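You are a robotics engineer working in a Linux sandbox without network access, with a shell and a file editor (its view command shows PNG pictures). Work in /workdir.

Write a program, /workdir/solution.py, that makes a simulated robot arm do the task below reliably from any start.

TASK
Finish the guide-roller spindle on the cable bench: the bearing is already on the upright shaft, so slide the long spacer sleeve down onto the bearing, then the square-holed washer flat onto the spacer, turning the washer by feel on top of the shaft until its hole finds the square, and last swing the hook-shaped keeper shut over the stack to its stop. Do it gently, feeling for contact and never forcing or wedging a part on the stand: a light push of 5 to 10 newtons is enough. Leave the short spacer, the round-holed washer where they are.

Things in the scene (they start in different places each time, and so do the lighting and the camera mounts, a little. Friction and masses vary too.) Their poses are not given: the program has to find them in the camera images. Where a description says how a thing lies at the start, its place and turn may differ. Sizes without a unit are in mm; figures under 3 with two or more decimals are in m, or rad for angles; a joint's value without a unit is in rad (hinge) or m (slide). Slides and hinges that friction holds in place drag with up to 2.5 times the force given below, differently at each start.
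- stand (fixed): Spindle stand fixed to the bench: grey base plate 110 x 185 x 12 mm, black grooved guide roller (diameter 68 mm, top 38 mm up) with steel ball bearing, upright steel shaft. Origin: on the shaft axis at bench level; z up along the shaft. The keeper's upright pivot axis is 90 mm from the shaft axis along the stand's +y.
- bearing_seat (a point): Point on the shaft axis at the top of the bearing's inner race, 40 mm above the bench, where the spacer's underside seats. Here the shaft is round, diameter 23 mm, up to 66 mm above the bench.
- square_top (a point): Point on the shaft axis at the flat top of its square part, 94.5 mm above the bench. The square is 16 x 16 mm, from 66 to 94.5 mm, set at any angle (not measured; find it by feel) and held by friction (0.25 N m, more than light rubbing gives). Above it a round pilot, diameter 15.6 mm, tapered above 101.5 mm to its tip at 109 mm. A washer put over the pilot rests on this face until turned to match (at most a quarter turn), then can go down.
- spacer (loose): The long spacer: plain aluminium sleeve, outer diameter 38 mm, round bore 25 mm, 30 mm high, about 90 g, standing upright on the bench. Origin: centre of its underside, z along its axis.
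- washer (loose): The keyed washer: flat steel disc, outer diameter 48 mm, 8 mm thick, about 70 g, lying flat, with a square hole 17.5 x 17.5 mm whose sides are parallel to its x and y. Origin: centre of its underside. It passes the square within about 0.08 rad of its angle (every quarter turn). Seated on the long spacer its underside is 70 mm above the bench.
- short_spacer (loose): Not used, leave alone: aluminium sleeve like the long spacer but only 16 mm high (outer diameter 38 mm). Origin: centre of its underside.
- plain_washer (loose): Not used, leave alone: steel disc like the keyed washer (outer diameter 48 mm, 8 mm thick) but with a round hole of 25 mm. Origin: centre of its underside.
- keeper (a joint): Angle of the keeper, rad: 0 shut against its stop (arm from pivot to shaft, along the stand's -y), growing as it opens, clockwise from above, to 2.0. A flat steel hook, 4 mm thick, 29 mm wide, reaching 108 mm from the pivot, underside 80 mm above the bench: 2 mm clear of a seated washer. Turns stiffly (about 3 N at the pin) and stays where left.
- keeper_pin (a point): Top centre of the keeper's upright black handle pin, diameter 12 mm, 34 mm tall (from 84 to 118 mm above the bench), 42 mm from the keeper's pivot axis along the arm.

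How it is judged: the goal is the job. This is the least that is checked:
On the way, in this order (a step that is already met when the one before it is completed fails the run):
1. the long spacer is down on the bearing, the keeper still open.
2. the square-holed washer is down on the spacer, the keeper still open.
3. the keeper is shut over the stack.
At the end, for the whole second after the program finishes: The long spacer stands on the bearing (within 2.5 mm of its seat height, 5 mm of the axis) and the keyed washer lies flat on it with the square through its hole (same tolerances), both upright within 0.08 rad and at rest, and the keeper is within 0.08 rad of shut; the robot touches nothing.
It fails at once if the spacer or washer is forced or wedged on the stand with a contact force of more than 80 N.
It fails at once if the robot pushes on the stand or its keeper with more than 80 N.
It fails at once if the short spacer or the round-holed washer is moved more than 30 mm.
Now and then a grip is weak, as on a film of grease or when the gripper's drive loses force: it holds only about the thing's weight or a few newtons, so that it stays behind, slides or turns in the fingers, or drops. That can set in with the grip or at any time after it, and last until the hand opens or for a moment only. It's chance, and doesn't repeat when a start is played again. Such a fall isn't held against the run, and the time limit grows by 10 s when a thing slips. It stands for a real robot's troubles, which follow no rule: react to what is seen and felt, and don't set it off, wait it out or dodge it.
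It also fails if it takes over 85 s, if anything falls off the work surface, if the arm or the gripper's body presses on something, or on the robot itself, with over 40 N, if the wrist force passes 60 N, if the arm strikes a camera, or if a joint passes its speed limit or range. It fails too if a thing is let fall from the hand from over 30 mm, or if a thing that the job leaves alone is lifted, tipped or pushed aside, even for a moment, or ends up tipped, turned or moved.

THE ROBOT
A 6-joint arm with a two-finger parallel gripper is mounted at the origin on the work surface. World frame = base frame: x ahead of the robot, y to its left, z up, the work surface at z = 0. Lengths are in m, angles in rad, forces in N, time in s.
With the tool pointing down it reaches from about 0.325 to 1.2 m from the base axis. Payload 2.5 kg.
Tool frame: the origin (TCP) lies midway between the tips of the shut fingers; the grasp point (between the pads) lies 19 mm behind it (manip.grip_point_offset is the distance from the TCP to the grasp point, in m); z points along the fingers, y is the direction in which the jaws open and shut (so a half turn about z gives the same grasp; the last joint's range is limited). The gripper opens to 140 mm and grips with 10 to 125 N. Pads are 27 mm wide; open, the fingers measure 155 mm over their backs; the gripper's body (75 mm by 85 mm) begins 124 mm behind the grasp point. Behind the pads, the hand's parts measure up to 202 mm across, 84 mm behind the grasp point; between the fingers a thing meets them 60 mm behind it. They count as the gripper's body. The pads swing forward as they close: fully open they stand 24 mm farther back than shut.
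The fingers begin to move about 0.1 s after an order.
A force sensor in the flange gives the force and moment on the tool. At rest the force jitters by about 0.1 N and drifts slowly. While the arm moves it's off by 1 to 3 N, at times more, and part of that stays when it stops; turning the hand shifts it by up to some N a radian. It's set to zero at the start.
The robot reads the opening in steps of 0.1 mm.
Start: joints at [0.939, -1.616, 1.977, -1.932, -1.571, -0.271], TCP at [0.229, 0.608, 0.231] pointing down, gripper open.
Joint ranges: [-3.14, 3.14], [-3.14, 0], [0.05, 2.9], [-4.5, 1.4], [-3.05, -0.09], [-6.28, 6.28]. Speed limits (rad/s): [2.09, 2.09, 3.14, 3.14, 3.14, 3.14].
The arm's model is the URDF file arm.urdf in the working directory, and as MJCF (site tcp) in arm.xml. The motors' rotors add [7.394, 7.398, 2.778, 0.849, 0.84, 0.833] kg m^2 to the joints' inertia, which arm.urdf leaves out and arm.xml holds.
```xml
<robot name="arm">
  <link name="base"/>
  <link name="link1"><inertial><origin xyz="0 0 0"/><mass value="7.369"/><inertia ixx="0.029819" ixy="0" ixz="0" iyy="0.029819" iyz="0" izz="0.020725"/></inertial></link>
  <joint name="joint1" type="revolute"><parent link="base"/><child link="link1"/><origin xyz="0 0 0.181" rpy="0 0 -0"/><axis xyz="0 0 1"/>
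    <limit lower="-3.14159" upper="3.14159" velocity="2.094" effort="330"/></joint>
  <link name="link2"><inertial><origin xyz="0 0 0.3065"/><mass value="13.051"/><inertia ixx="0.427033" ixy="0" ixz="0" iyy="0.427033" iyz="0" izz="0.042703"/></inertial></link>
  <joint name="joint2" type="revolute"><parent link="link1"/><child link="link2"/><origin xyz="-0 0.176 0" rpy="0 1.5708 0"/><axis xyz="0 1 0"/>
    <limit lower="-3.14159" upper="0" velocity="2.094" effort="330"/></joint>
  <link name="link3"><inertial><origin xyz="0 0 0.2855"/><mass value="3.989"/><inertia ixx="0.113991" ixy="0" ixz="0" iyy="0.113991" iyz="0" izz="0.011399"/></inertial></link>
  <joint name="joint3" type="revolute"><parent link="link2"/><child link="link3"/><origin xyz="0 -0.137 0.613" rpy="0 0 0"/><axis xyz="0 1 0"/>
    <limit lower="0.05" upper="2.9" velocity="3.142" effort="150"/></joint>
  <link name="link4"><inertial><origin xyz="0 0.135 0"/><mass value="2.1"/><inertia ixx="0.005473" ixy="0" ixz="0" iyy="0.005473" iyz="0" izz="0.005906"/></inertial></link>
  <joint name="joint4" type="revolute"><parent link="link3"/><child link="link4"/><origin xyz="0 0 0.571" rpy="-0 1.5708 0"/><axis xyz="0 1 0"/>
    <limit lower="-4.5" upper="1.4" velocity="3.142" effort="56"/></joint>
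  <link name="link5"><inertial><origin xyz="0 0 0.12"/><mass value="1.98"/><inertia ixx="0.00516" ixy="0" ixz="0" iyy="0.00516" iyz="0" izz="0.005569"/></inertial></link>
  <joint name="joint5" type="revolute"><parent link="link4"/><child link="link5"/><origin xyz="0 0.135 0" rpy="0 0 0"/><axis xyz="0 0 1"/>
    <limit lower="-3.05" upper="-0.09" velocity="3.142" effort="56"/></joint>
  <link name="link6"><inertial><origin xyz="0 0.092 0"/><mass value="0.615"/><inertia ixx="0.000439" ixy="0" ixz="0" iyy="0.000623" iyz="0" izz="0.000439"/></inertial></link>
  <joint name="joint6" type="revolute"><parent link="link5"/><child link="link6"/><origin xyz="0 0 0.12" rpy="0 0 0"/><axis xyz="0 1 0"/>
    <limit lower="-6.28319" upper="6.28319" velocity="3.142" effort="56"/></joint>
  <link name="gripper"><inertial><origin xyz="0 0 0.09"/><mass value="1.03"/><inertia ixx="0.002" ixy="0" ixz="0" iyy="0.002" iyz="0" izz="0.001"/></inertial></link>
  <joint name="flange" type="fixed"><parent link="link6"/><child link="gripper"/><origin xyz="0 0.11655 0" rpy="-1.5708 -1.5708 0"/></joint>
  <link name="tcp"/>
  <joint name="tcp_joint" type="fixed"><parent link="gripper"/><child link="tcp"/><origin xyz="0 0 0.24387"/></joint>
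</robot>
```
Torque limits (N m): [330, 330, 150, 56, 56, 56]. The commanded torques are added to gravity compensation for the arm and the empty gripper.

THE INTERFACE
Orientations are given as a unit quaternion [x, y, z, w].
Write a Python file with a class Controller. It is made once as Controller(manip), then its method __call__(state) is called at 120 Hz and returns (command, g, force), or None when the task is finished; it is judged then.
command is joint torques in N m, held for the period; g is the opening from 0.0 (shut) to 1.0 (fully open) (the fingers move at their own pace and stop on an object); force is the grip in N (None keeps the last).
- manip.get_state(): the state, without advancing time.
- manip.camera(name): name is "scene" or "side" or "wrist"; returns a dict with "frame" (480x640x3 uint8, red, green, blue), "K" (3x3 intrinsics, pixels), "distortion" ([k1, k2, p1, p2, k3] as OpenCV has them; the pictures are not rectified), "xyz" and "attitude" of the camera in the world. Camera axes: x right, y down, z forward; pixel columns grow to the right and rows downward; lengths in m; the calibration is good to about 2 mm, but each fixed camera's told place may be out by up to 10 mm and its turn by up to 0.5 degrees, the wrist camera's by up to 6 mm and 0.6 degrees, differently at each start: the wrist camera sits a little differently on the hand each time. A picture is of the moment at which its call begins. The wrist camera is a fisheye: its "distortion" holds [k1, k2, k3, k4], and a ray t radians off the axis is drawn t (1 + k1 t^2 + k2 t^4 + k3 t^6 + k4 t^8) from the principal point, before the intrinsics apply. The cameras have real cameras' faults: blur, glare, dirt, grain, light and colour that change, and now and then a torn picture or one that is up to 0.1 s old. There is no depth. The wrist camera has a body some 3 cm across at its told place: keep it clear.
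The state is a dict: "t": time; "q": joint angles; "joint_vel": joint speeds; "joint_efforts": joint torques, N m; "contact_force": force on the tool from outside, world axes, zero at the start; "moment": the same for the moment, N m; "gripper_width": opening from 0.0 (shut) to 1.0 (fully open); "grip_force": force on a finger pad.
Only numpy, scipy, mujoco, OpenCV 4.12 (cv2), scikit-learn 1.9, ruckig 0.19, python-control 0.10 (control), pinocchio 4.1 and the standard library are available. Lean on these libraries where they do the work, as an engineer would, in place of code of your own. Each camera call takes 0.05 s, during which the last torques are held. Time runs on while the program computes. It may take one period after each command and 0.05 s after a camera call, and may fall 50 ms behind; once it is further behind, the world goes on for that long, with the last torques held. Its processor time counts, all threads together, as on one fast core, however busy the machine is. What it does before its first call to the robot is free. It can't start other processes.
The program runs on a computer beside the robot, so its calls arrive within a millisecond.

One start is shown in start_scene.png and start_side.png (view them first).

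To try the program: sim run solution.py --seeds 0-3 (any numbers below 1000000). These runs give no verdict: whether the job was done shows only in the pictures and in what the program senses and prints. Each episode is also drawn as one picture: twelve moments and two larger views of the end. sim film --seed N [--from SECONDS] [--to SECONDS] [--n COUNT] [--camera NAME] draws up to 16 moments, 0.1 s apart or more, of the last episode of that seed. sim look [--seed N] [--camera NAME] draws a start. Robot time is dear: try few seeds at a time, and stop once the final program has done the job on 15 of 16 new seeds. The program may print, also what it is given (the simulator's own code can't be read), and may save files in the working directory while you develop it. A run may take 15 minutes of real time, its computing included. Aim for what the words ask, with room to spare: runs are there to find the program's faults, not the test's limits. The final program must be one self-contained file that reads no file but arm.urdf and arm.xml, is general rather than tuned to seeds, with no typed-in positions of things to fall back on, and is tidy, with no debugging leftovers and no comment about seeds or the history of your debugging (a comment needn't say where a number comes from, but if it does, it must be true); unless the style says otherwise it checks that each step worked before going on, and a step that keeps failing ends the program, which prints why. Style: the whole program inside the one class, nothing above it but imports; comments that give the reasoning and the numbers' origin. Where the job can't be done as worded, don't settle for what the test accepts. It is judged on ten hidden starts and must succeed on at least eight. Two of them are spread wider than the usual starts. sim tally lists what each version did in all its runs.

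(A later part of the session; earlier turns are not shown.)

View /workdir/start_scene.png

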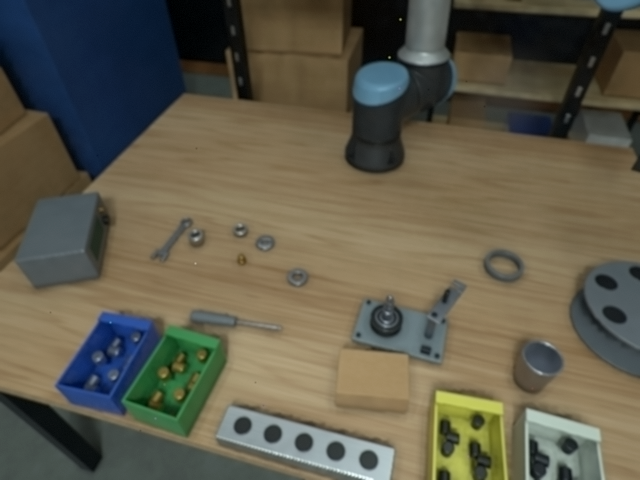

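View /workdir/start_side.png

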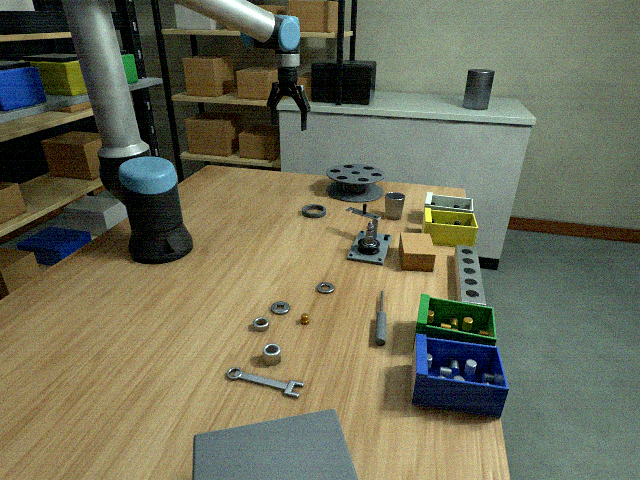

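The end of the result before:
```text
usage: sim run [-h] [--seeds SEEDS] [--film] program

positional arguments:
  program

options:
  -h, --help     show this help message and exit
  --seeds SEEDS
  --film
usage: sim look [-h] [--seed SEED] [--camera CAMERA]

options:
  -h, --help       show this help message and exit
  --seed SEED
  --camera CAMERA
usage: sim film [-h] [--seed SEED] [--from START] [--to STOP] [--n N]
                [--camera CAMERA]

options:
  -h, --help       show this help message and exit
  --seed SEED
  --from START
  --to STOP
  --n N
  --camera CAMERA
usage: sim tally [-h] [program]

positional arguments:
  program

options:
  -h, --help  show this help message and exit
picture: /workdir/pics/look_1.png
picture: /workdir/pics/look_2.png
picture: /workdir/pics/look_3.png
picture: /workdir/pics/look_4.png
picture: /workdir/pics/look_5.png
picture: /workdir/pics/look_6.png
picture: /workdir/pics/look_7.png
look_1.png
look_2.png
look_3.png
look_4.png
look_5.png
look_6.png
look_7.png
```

```bash
cd /workdir; python -c "
import cv2,numpy as np
I=[cv2.imread(f'pics/look_{i}.png') for i in range(1,7)]
print(I[0].shape)
cv2.imwrite('m.png',np.vstack([np.hstack(I[:3]),np.hstack(I[3:])]))"
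```

View /workdir/m.png

View /workdir/pics/look_7.png

```text
(480, 640, 3)
```

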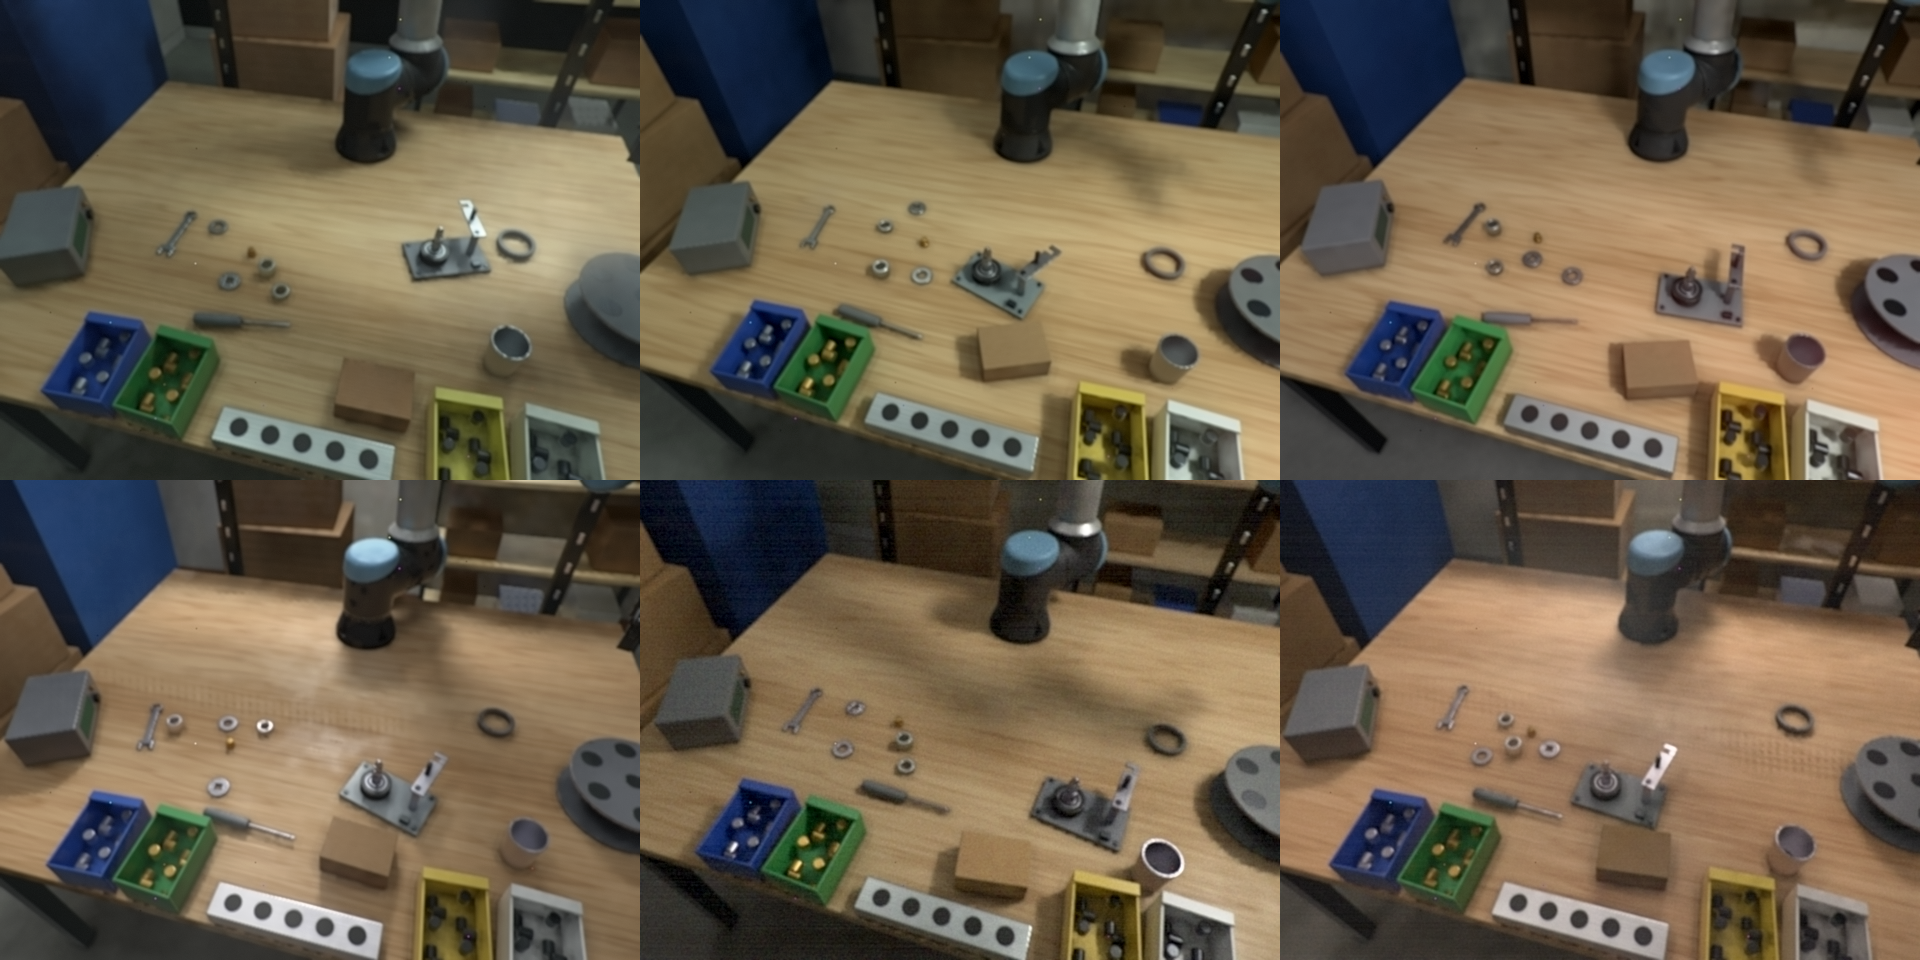

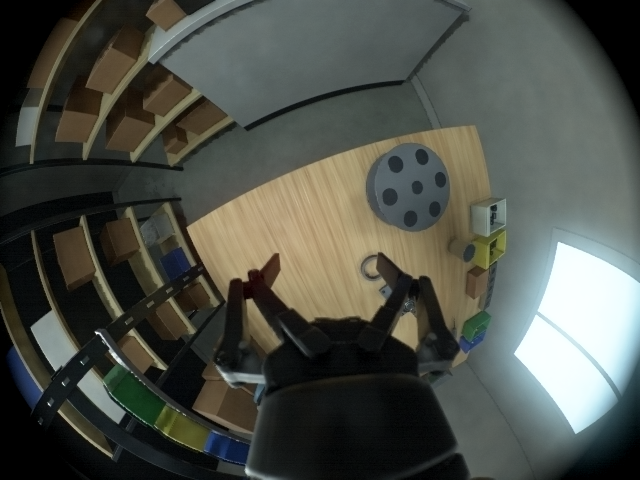

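```bash
cd /workdir; mkdir -p dev; cat > dev/p0.py <<'E'
import numpy as np, mujoco, os, sys
class Controller:
    def __init__(s,manip):
        np.set_printoptions(precision=4,suppress=True)
        m=mujoco.MjModel.from_xml_path('arm.xml');d=mujoco.MjData(m)
        st=manip.get_state();print(st, manip.grip_point_offset, os.getcwd())
        d.qpos[:]=st['q'];mujoco.mj_forward(m,d)
        p=d.site_xpos[0];R=d.site_xmat[0].reshape(3,3);print(p,R)
        from scipy.spatial.transform import Rotation as Ro
        for n in ['scene','side','wrist']:
            c=manip.camera(n);print(n,{k:v for k,v in c.items() if k!='frame'})
        print(R.T@(c['xyz']-p),R.T@Ro.from_quat(c['attitude']).as_matrix())
    def __call__(s,st): return None
E
sim run dev/p0.py --seeds 1-2
```

```text
seed 1: ran (1.45 s)
  peaks (forces smoothed over 0.04 s; joint_speed as a share of its limit): {'wrist_N': 0.42, 'joint_speed': 0.0}
  printed:
    {'t': 0.0, 'q': array([ 0.939 , -1.6159,  1.9783, -1.9316, -1.5708, -0.271 ]), 'joint_vel': array([-0.0001,  0.0001, -0.0006, -0.    ,  0.0007,  0.0006]), 'joint_efforts': array([  0.0307, -40.2203, -44.639 ,  -4.2855,   0.0281,   0.0289]), 'contact_force': array([0., 0., 0.]), 'moment': array([0.007 , 0.0047, 0.0026]), 'grip_force': 0.0, 'gripper_width': 0.9998071428571427} 0.0188 /workdir
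    [0.2291 0.6077 0.2303] [[ 0.353   0.9356 -0.0009]
     [ 0.9356 -0.353  -0.0013]
     [-0.0015 -0.0004 -1.    ]]
    scene {'K': array([[439.52,   0.  , 319.5 ],
           [  0.  , 439.52, 239.5 ],
           [  0.  ,   0.  ,   1.  ]]), 'distortion': array([-0.05,  0.06,  0.  ,  0.  ,  0.  ]), 'xyz': array([1.1542, 0.1195, 0.7836]), 'attitude': array([ 0.5755,  0.73  , -0.2866, -0.2318])}
    side {'K': array([[426.07 ,   0.   , 319.585],
           [  0.   , 426.07 , 239.695],
           [  0.   ,   0.   ,   1.   ]]), 'distortion': array([0., 0., 0., 0., 0.]), 'xyz': array([ 0.7664, -1.0167,  0.6309]), 'attitude': array([ 0.8528,  0.0933, -0.0711, -0.5089])}
    wrist {'K': array([[152.5 ,   0.  , 320.5 ],
           [  0.  , 152.2 , 237.15],
           [  0.  ,   0.  ,   1.  ]]), 'distortion': array([ 0.1013, -0.0175,  0.    ,  0.    ]), 'xyz': array([0.245 , 0.6924, 0.4528]), 'attitude': array([ 0.9758, -0.1775, -0.0228,  0.1257])}
    [ 0.0846 -0.0152 -0.2225] [[ 0.001  -0.9678 -0.2519]
     [ 1.      0.0008  0.0008]
     [-0.0005 -0.2519  0.9678]]
seed 2: ran (1.45 s)
  peaks (forces smoothed over 0.04 s; joint_speed as a share of its limit): {'wrist_N': 0.42, 'joint_speed': 0.0}
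  printed:
    {'t': 0.0, 'q': array([ 0.939 , -1.6159,  1.9783, -1.9316, -1.5708, -0.271 ]), 'joint_vel': array([-0.0002, -0.0003,  0.0004,  0.0002,  0.0004, -0.0005]), 'joint_efforts': array([  0.024 , -40.2477, -44.6556,  -4.2907,  -0.0035,  -0.0225]), 'contact_force': array([0., 0., 0.]), 'moment': array([-0.0001,  0.001 ,  0.0008]), 'grip_force': 0.0, 'gripper_width': 0.9998071428571427} 0.0188 /workdir
    [0.2291 0.6077 0.2303] [[ 0.353   0.9356 -0.0009]
     [ 0.9356 -0.353  -0.0013]
     [-0.0015 -0.0004 -1.    ]]
    scene {'K': array([[439.52,   0.  , 319.5 ],
           [  0.  , 439.52, 239.5 ],
           [  0.  ,   0.  ,   1.  ]]), 'distortion': array([-0.05,  0.06,  0.  ,  0.  ,  0.  ]), 'xyz': array([1.1677, 0.1491, 0.8076]), 'attitude': array([ 0.5616,  0.7419, -0.2961, -0.2159])}
    side {'K': array([[426.07 ,   0.   , 319.585],
           [  0.   , 426.07 , 239.695],
           [  0.   ,   0.   ,   1.   ]]), 'distortion': array([0., 0., 0., 0., 0.]), 'xyz': array([ 0.7637, -1.0103,  0.6534]), 'attitude': array([ 0.8576,  0.1105, -0.0552, -0.4993])}
    wrist {'K': array([[152.5 ,   0.  , 320.5 ],
           [  0.  , 152.2 , 237.15],
           [  0.  ,   0.  ,   1.  ]]), 'distortion': array([ 0.1013, -0.0175,  0.    ,  0.    ]), 'xyz': array([0.245 , 0.6924, 0.4528]), 'attitude': array([ 0.9758, -0.1775, -0.0228,  0.1257])}
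    [ 0.0846 -0.0152 -0.2225] [[ 0.001  -0.9678 -0.2519]
     [ 1.      0.0008  0.0008]
     [-0.0005 -0.2519  0.9678]]
2 run
```

```bash
cd /workdir; mkdir -p data; cat > dev/p1.py <<'E'
import numpy as np, mujoco, os, pickle, cv2
from scipy.spatial.transform import Rotation as Ro
class Controller:
    def __init__(s,manip):
        s.m=mujoco.MjModel.from_xml_path('arm.xml');s.d=mujoco.MjData(s.m);s.manip=manip
        s.st=manip.get_state(); s.qd=s.st['q'].copy(); s.vd=np.zeros(6); s.ad=np.zeros(6); s.I=np.zeros(6)
        s.log=[];s.pics=[];s.g=1.;s.gen=s.run()
    def fk(s,q):
        s.d.qpos[:]=q;mujoco.mj_kinematics(s.m,s.d);mujoco.mj_comPos(s.m,s.d)
        J=np.zeros((6,6));mujoco.mj_jacSite(s.m,s.d,J[:3],J[3:],0)
        return s.d.site_xpos[0].copy(),s.d.site_xmat[0].reshape(3,3).copy(),J
    def ik(s,p,yaw):
        q=s.qd.copy();R=Ro.from_euler('xz',[np.pi,yaw]).as_matrix()
        for i in range(60):
            a,b,J=s.fk(q);e=np.r_[p-a,Ro.from_matrix(R@b.T).as_rotvec()];dq=np.linalg.solve(J,e)
            q+=dq*min(1,.3/(abs(dq).max()+1e-12))
            if abs(dq).max()<1e-6:break
        return q
    def move(s,p,yaw,T):
        q0=s.qd.copy();dq=s.ik(np.array(p),yaw)-q0;t0=s.st['t']
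        while True:
            u=min(1,(s.st['t']-t0)/T)
            s.qd=q0+dq*(10*u**3-15*u**4+6*u**5);s.vd=dq*(30*u**2-60*u**3+30*u**4)/T;s.ad=dq*(60*u-180*u**2+120*u**3)/T**2
            yield
            if u>=1:break
    def wait(s,T):
        t0=s.st['t']
        while s.st['t']<t0+T: yield
    def snap(s,n):
        st=s.manip.get_state();c=s.manip.camera(n);c.update(name=n,st=st);s.pics.append(c)
        yield from s.wait(.07)
    def run(s):
        for k in range(3):
            for n in ['scene','side']: yield from s.snap(n)
        yield from s.move([.55,.1,.2],0,2);yield from s.wait(.3);yield from s.snap('wrist')
        yield from s.move([.55,.1,.135],0,.7);yield from s.wait(.3);yield from s.snap('wrist')
        yield from s.move([.5,-.28,.135],0,1.5);yield from s.wait(.3);yield from s.snap('wrist')
        yield from s.move([.5,-.28,.05],0,.8);yield from s.wait(.3);yield from s.snap('wrist')
        s.g=0
        yield from s.move([.51,-.27,.06],0,2);yield from s.wait(.3);yield from s.snap('wrist')
        yield from s.move([.5,-.28,.05],0.2,2);yield from s.wait(.3)
        pickle.dump((s.pics,s.log),open('data/a_%d.pkl'%(s.pics[0]['xyz'][0]*1e5),'wb'))
    def __call__(s,st):
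        s.st=st
        try: next(s.gen)
        except StopIteration: return None
        st=s.manip.get_state()
        s.d.qpos[:]=st['q'];s.d.qvel[:]=st['joint_vel'];s.m.opt.gravity[:]=0;mujoco.mj_forward(s.m,s.d)
        M=np.zeros((6,6));mujoco.mj_fullM(s.m,M,s.d.qM)
        e=s.qd-st['q'];w=25
        tau=M@(s.ad+w*w*e+2*.8*w*(s.vd-st['joint_vel']))+s.d.qfrc_bias
        s.log.append(dict(st,qd=s.qd.copy(),vd=s.vd.copy(),tau=tau,ff=M@s.ad+s.d.qfrc_bias,p=s.d.site_xpos[0].copy(),M=M))
        return tau,s.g,30
E
sim run dev/p1.py --seeds 2-3; python -c "import matplotlib; print(matplotlib.__version__)"; python -c "import mujoco;print(mujoco.__version__)"; ls data
```

```text
seed 2: stopped at 0.05 s: the program stopped with an error, or used up its computing time (0.05 s)
  peaks (forces smoothed over 0.04 s; joint_speed as a share of its limit): {'wrist_N': 0.01, 'joint_speed': 0.0}
  printed:
    Traceback (most recent call last):
      File "/workdir/dev/p1.py", line 49, in __call__
        M=np.zeros((6,6));mujoco.mj_fullM(s.m,M,s.d.qM)
                          ~~~~~~~~~~~~~~~^^^^^^^^^^^^^^
    TypeError: mj_fullM(): incompatible function arguments. The following argument types are supported:
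        1. (m: mujoco._structs.MjModel, d: mujoco._structs.MjData, dst: typing.Annotated[numpy.typing.NDArray[numpy.float64], "[m, n]", "flags.writeable", "flags.c_contiguous"]) -> None
    
    Invoked with: <mujoco._structs.MjModel object at 0x7f30e7aa9670>, array([[0., 0., 0., 0., 0., 0.],
           [0., 0., 0., 0., 0., 0.],
           [0., 0., 0., 0., 0., 0.],
           [0., 0., 0., 0., 0., 0.],
           [0., 0., 0., 0., 0., 0.],
           [0., 0., 0., 0., 0., 0.]]), array([ 1.03416123e+01,  1.32003762e+01, -1.14423134e+00,  5.77350797e+00,
            1.74529540e+00,  2.64361116e-01,  9.63420171e-01,  4.01104016e-01,
            2.23744090e-01,  4.69798986e-02,  8.97156150e-01, -1.77921876e-08,
           -9.70016745e-08, -9.27606544e-08,  1.68580591e-01,  8.34623000e-01,
           -1.98117258e-08,  7.41741058e-08,  1.40311038e-07, -6.05814661e-08,
           -1.62299803e-03])
seed 3: stopped at 0.05 s: the program stopped with an error, or used up its computing time (0.05 s)
  peaks (forces smoothed over 0.04 s; joint_speed as a share of its limit): {'wrist_N': 0.01, 'joint_speed': 0.0}
  printed:
    Traceback (most recent call last):
      File "/workdir/dev/p1.py", line 49, in __call__
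        M=np.zeros((6,6));mujoco.mj_fullM(s.m,M,s.d.qM)
                          ~~~~~~~~~~~~~~~^^^^^^^^^^^^^^
    TypeError: mj_fullM(): incompatible function arguments. The following argument types are supported:
        1. (m: mujoco._structs.MjModel, d: mujoco._structs.MjData, dst: typing.Annotated[numpy.typing.NDArray[numpy.float64], "[m, n]", "flags.writeable", "flags.c_contiguous"]) -> None
    
    Invoked with: <mujoco._structs.MjModel object at 0x7f9c1eb39430>, array([[0., 0., 0., 0., 0., 0.],
           [0., 0., 0., 0., 0., 0.],
           [0., 0., 0., 0., 0., 0.],
           [0., 0., 0., 0., 0., 0.],
           [0., 0., 0., 0., 0., 0.],
           [0., 0., 0., 0., 0., 0.]]), array([ 1.03416173e+01,  1.32003344e+01, -1.14422162e+00,  5.77350690e+00,
            1.74527398e+00,  2.64369394e-01,  9.63420171e-01,  4.01103481e-01,
            2.23739403e-01,  4.69810680e-02,  8.97156150e-01,  3.50482375e-07,
            1.91080850e-06,  1.82723739e-06,  1.68579688e-01,  8.34623000e-01,
           -1.98103948e-08,  5.56804128e-08,  1.21815465e-07, -7.90779012e-08,
           -1.62299797e-03])
2 run
3.11.2
3.10.0
```

```bash
cd /workdir; sed -i 's/mj_fullM(s.m,M,s.d.qM)/mj_fullM(s.m,s.d,M)/' dev/p1.py; grep -n fullM dev/p1.py; sim run dev/p1.py --seeds 2-3; ls data pics
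```

```text
49:        M=np.zeros((6,6));mujoco.mj_fullM(s.m,s.d,M)
seed 2: ran (13.07 s, 0.06 s of it while the program computed)
  peaks (forces smoothed over 0.04 s; joint_speed as a share of its limit): {'wrist_N': 1.65, 'joint_speed': 0.48}
seed 3: ran (13.07 s, 0.06 s of it while the program computed)
  peaks (forces smoothed over 0.04 s; joint_speed as a share of its limit): {'wrist_N': 1.66, 'joint_speed': 0.48}
seed 2 drawn, picture: /workdir/pics/film_6_2.png
seed 3 drawn, picture: /workdir/pics/film_6_3.png
2 run
data:
a_116766.pkl
a_116819.pkl

pics:
film_6_2.png
film_6_3.png
look_1.png
look_2.png
look_3.png
look_4.png
look_5.png
look_6.png
look_7.png
```

```bash
cd /workdir; cat > dev/an1.py <<'E'
import pickle,numpy as np,cv2,matplotlib.pyplot as plt
pics,log=pickle.load(open('data/a_116766.pkl','rb'))
L={k:np.array([l[k] for l in log]) for k in log[0]}
f,a=plt.subplots(6,3,figsize=(20,14))
for j in range(6):
    a[j,0].plot(L['t'],(L['qd']-L['q'])[:,j]*1e3); a[j,1].plot(L['joint_vel'][:,j],(L['tau']-L['ff'])[:,j],'.-',ms=2,lw=.3)
a[0,2].plot(L['t'],L['contact_force']);a[1,2].plot(L['t'],L['moment']);a[2,2].plot(L['t'],L['gripper_width']);a[3,2].plot(L['t'],L['grip_force']);a[4,2].plot(L['t'][1:],np.diff(L['t']));a[5,2].plot(L['t'],L['joint_vel'])
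plt.tight_layout();plt.savefig('m.png',dpi=90)
W=[p['frame'][...,::-1] for p in pics if p['name']=='wrist']
pics,log=pickle.load(open('data/a_116819.pkl','rb'))
W=W[1:]+[p['frame'][...,::-1] for p in pics if p['name']=='wrist'][1:3]
W=[cv2.resize(w[110:350,200:440],None,fx=2.7,fy=2.7,interpolation=cv2.INTER_CUBIC) for w in W]
cv2.imwrite('m2.png',np.vstack([np.hstack(W[:3]),np.hstack(W[3:])]))
E
python dev/an1.py
```

View /workdir/m.png

View /workdir/m2.png

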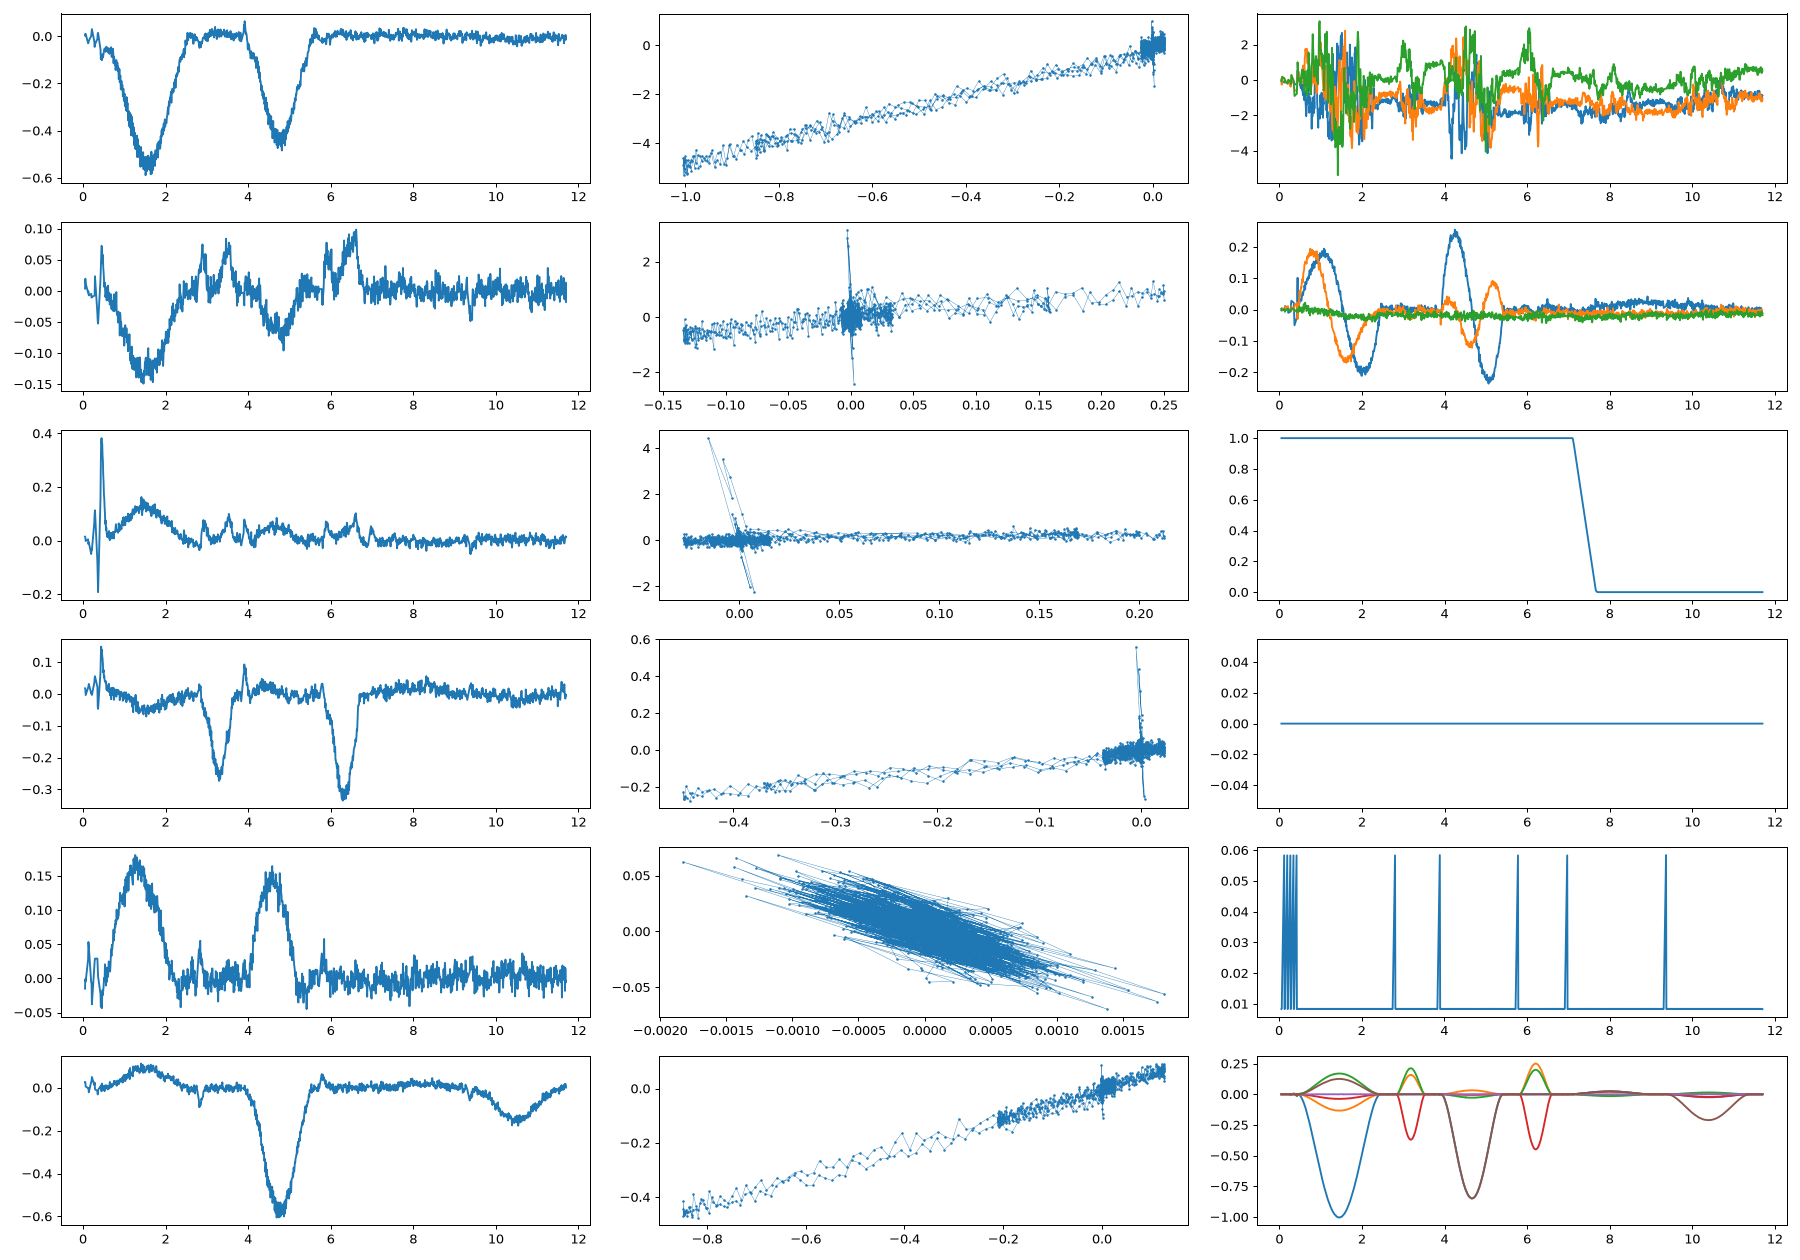

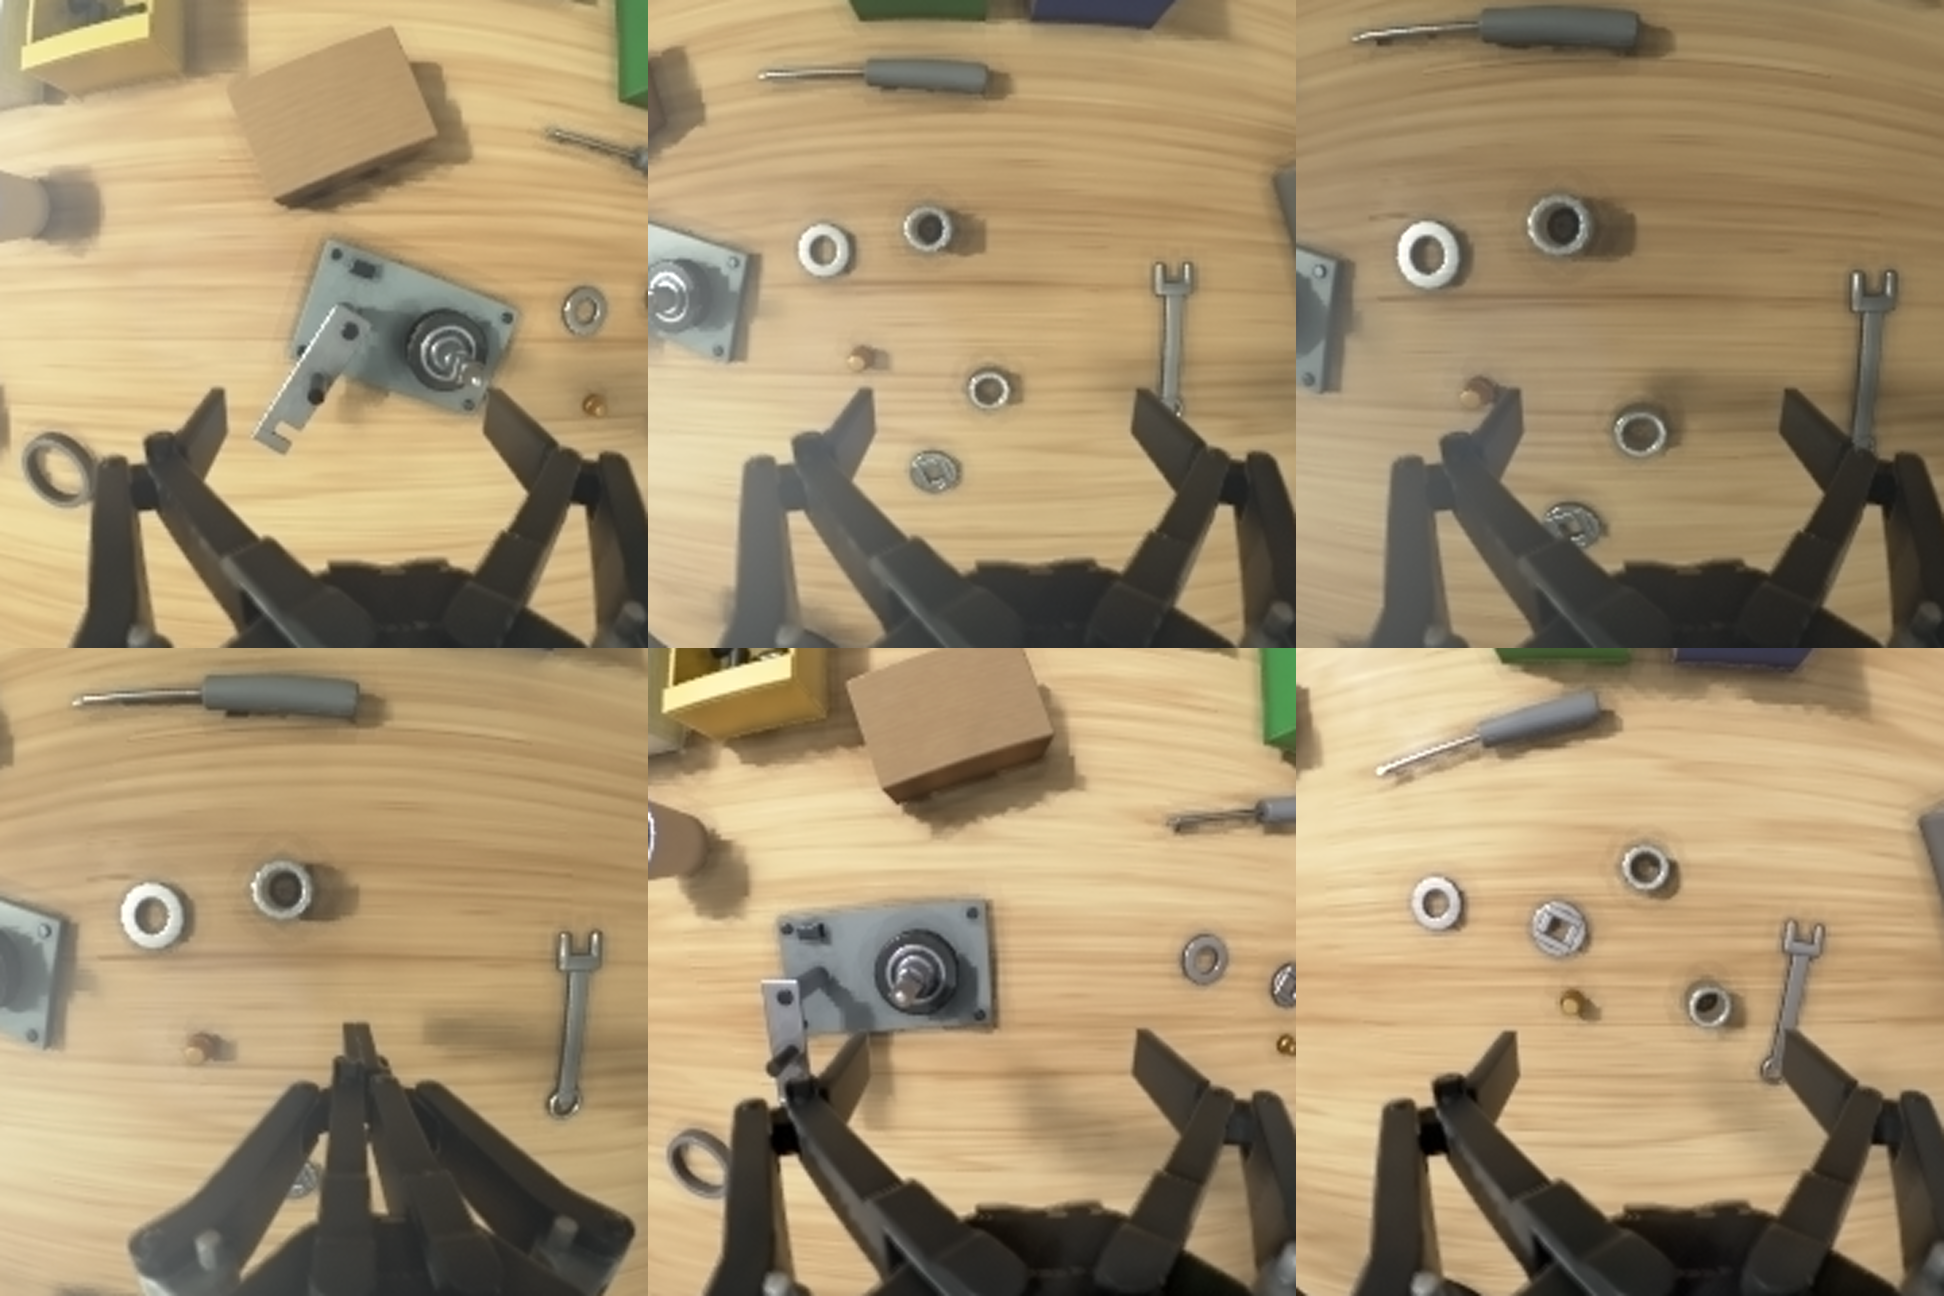

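```bash
cd /workdir; cat > dev/v.py <<'E'
import pickle,numpy as np,cv2,glob
from scipy.spatial.transform import Rotation as Ro
def project(c,P):
    X=(P-c['xyz'])@Ro.from_quat(c['attitude']).as_matrix();k=c['distortion']
    r=np.hypot(X[...,0],X[...,1])+1e-9
    if len(k)==4:
        t=np.arctan2(r,X[...,2]);d=t*(1+k[0]*t**2+k[1]*t**4)
    else:
        t=r/X[...,2];d=t*(1+k[0]*t**2+k[1]*t**4)
    return X[...,:2]*(d/r)[...,None]*np.diag(c['K'])[:2]+c['K'][:2,2]
def ortho(c,cen,half,res,z,yaw=0):
    a=np.arange(-half,half+res/2,res);x,y=np.meshgrid(a,a)
    C,S=np.cos(yaw),np.sin(yaw)
    uv=project(c,np.stack([C*x-S*y+cen[0],S*x+C*y+cen[1],0*x+z],-1)).astype('f4')
    return cv2.remap(c['frame'],uv,None,cv2.INTER_CUBIC)[...,::-1].copy()
E
cat > dev/an2.py <<'E'
from v import *
R=[]
for f in sorted(glob.glob('data/a_*')):
    p,_=pickle.load(open(f,'rb'))
    R.append(np.hstack([ortho(p[i],(.6,0),.6,.002,.012) for i in (0,1,6)]))
cv2.imwrite('m.png',np.vstack(R))
E
python dev/an2.py
```

View /workdir/m.png

View /workdir/pics/film_6_2.png

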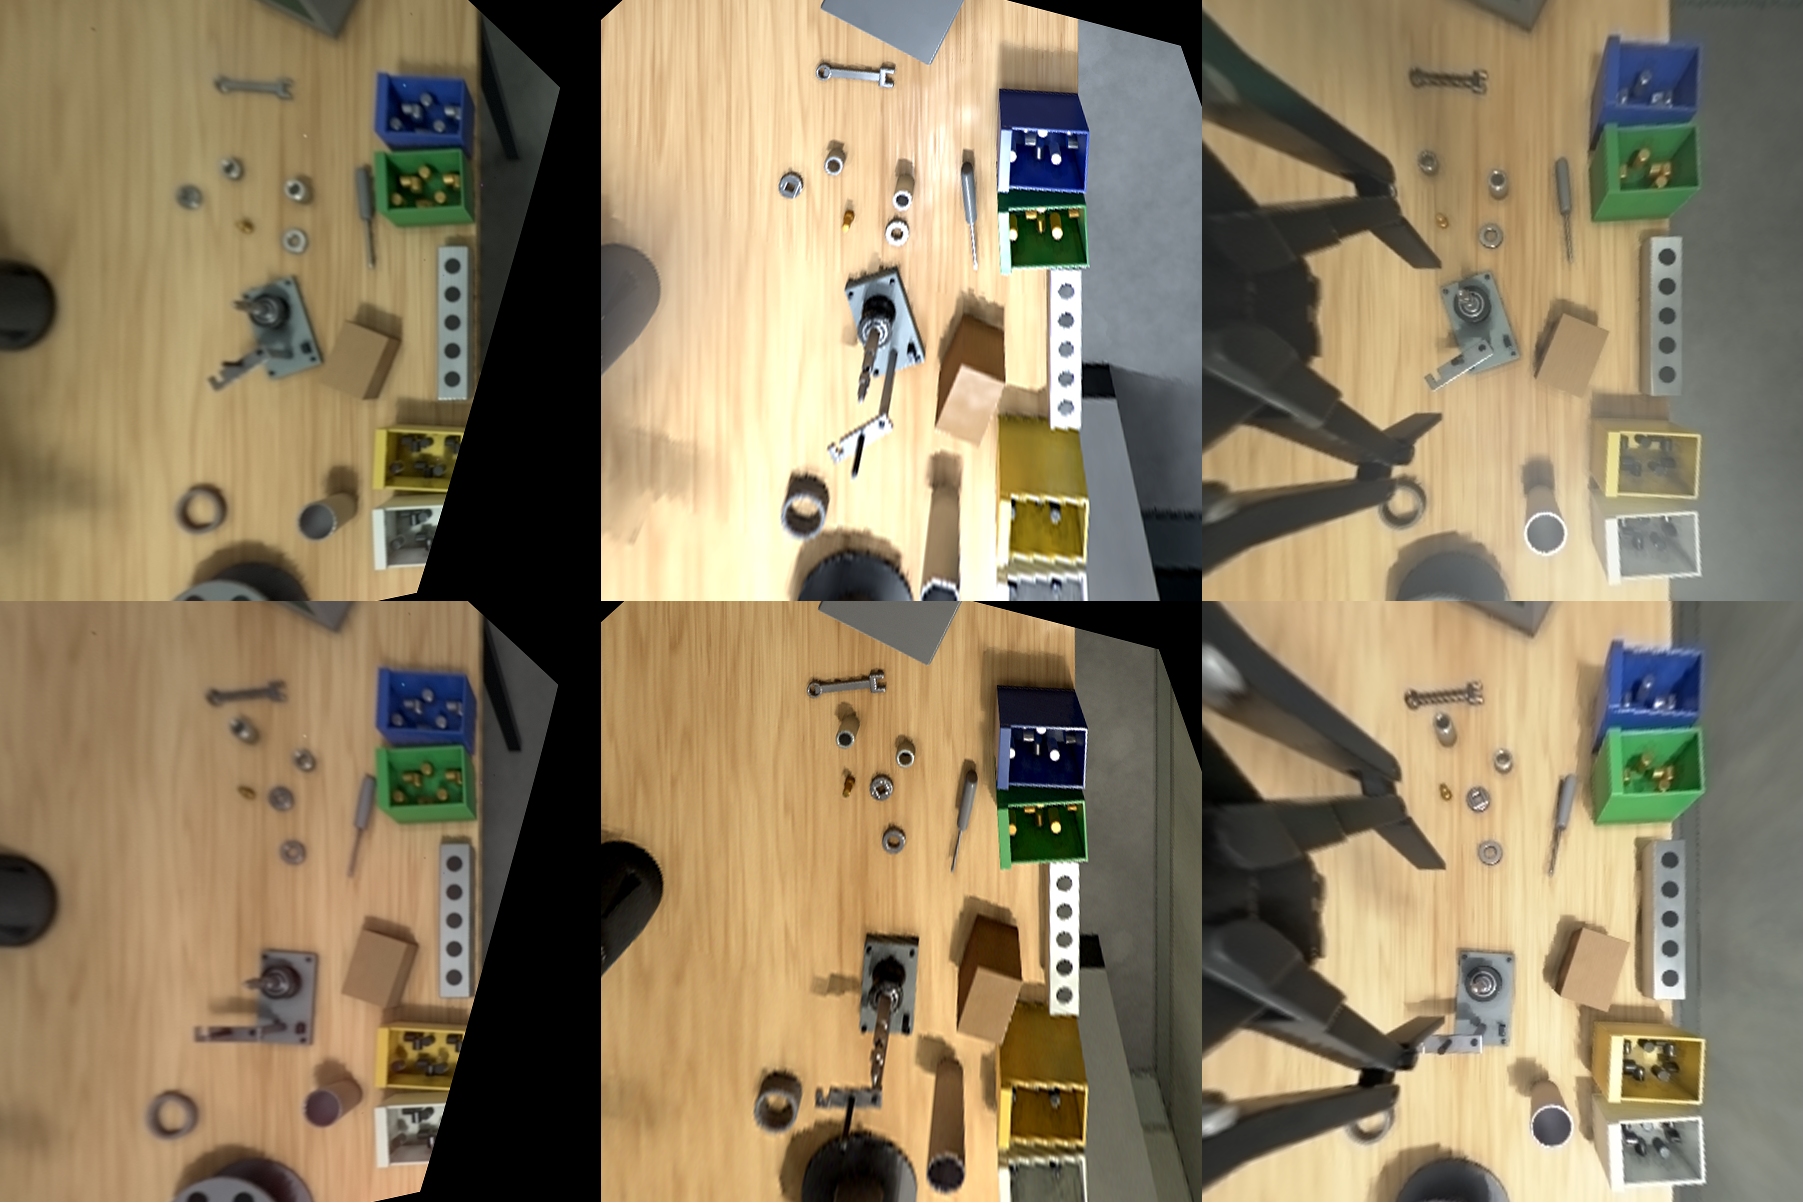

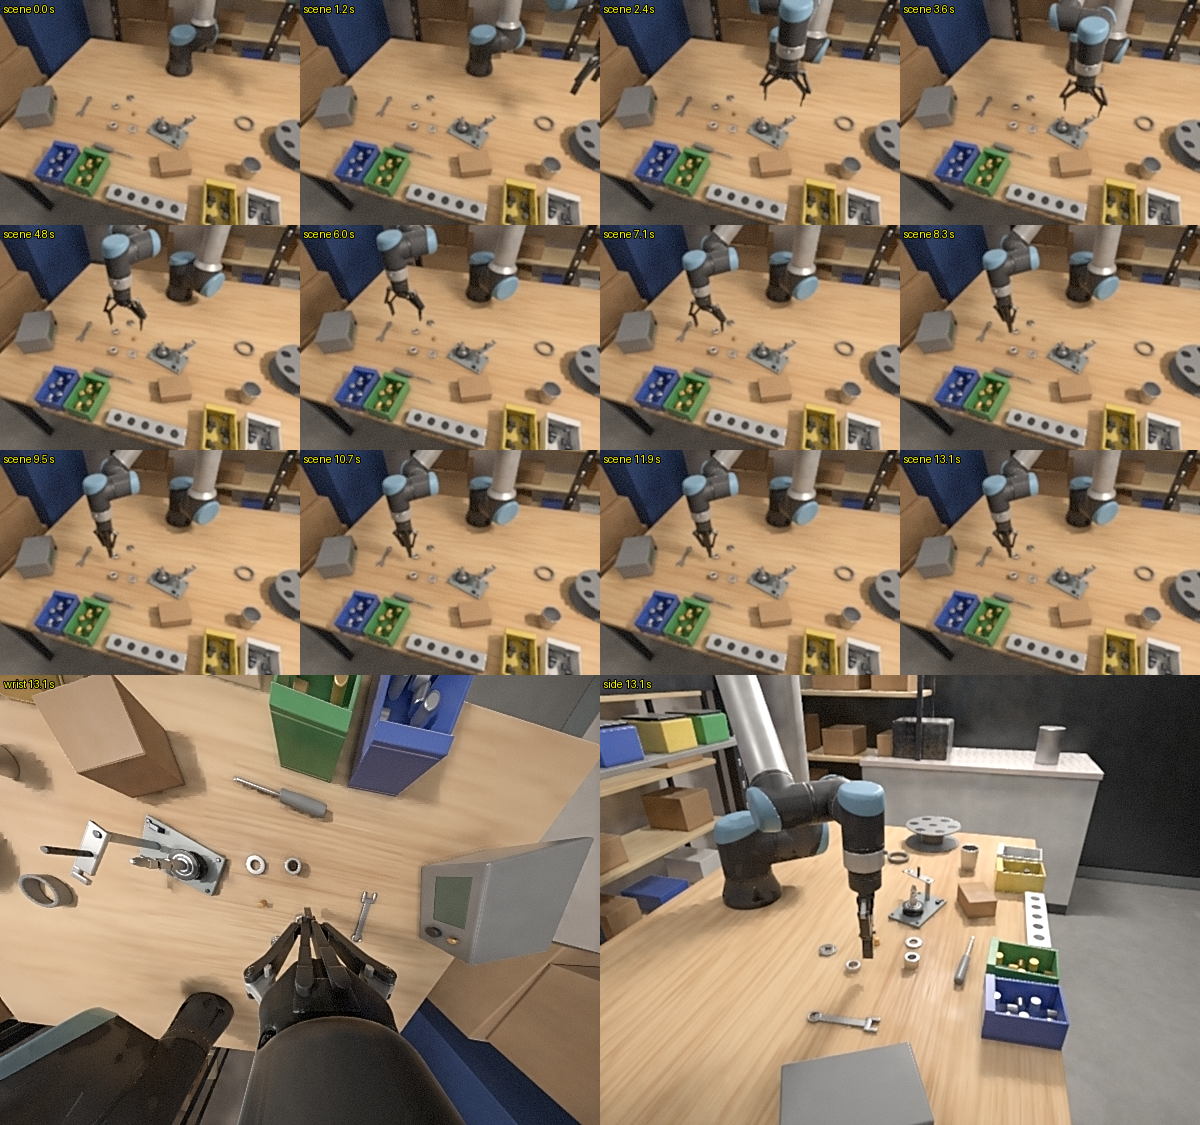

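```bash
cd /workdir; cat > dev/an2.py <<'E'
from v import *
import matplotlib.pyplot as plt
f_,a=plt.subplots(2,3,figsize=(20,13))
for r,(f,cen,yaw) in enumerate(zip(sorted(glob.glob('data/a_*')),[(.541,.006),(.567,.163)],[-.36,.055])):
    p,_=pickle.load(open(f,'rb'))
    cen=np.array(cen)+.04*np.array([-np.sin(yaw),np.cos(yaw)])
    for k,z in enumerate([.012,.038,.084]):
        a[r,k].imshow(ortho(p[7],cen,.12,.0005,z,yaw)[...,::-1],extent=[-120,120,-80,160],origin='lower');a[r,k].set_xticks(range(-120,121,20));a[r,k].set_yticks(range(-80,161,10));a[r,k].grid(alpha=.25)
plt.tight_layout();plt.savefig('m.png',dpi=95)
E
python dev/an2.py
```

View /workdir/m.png

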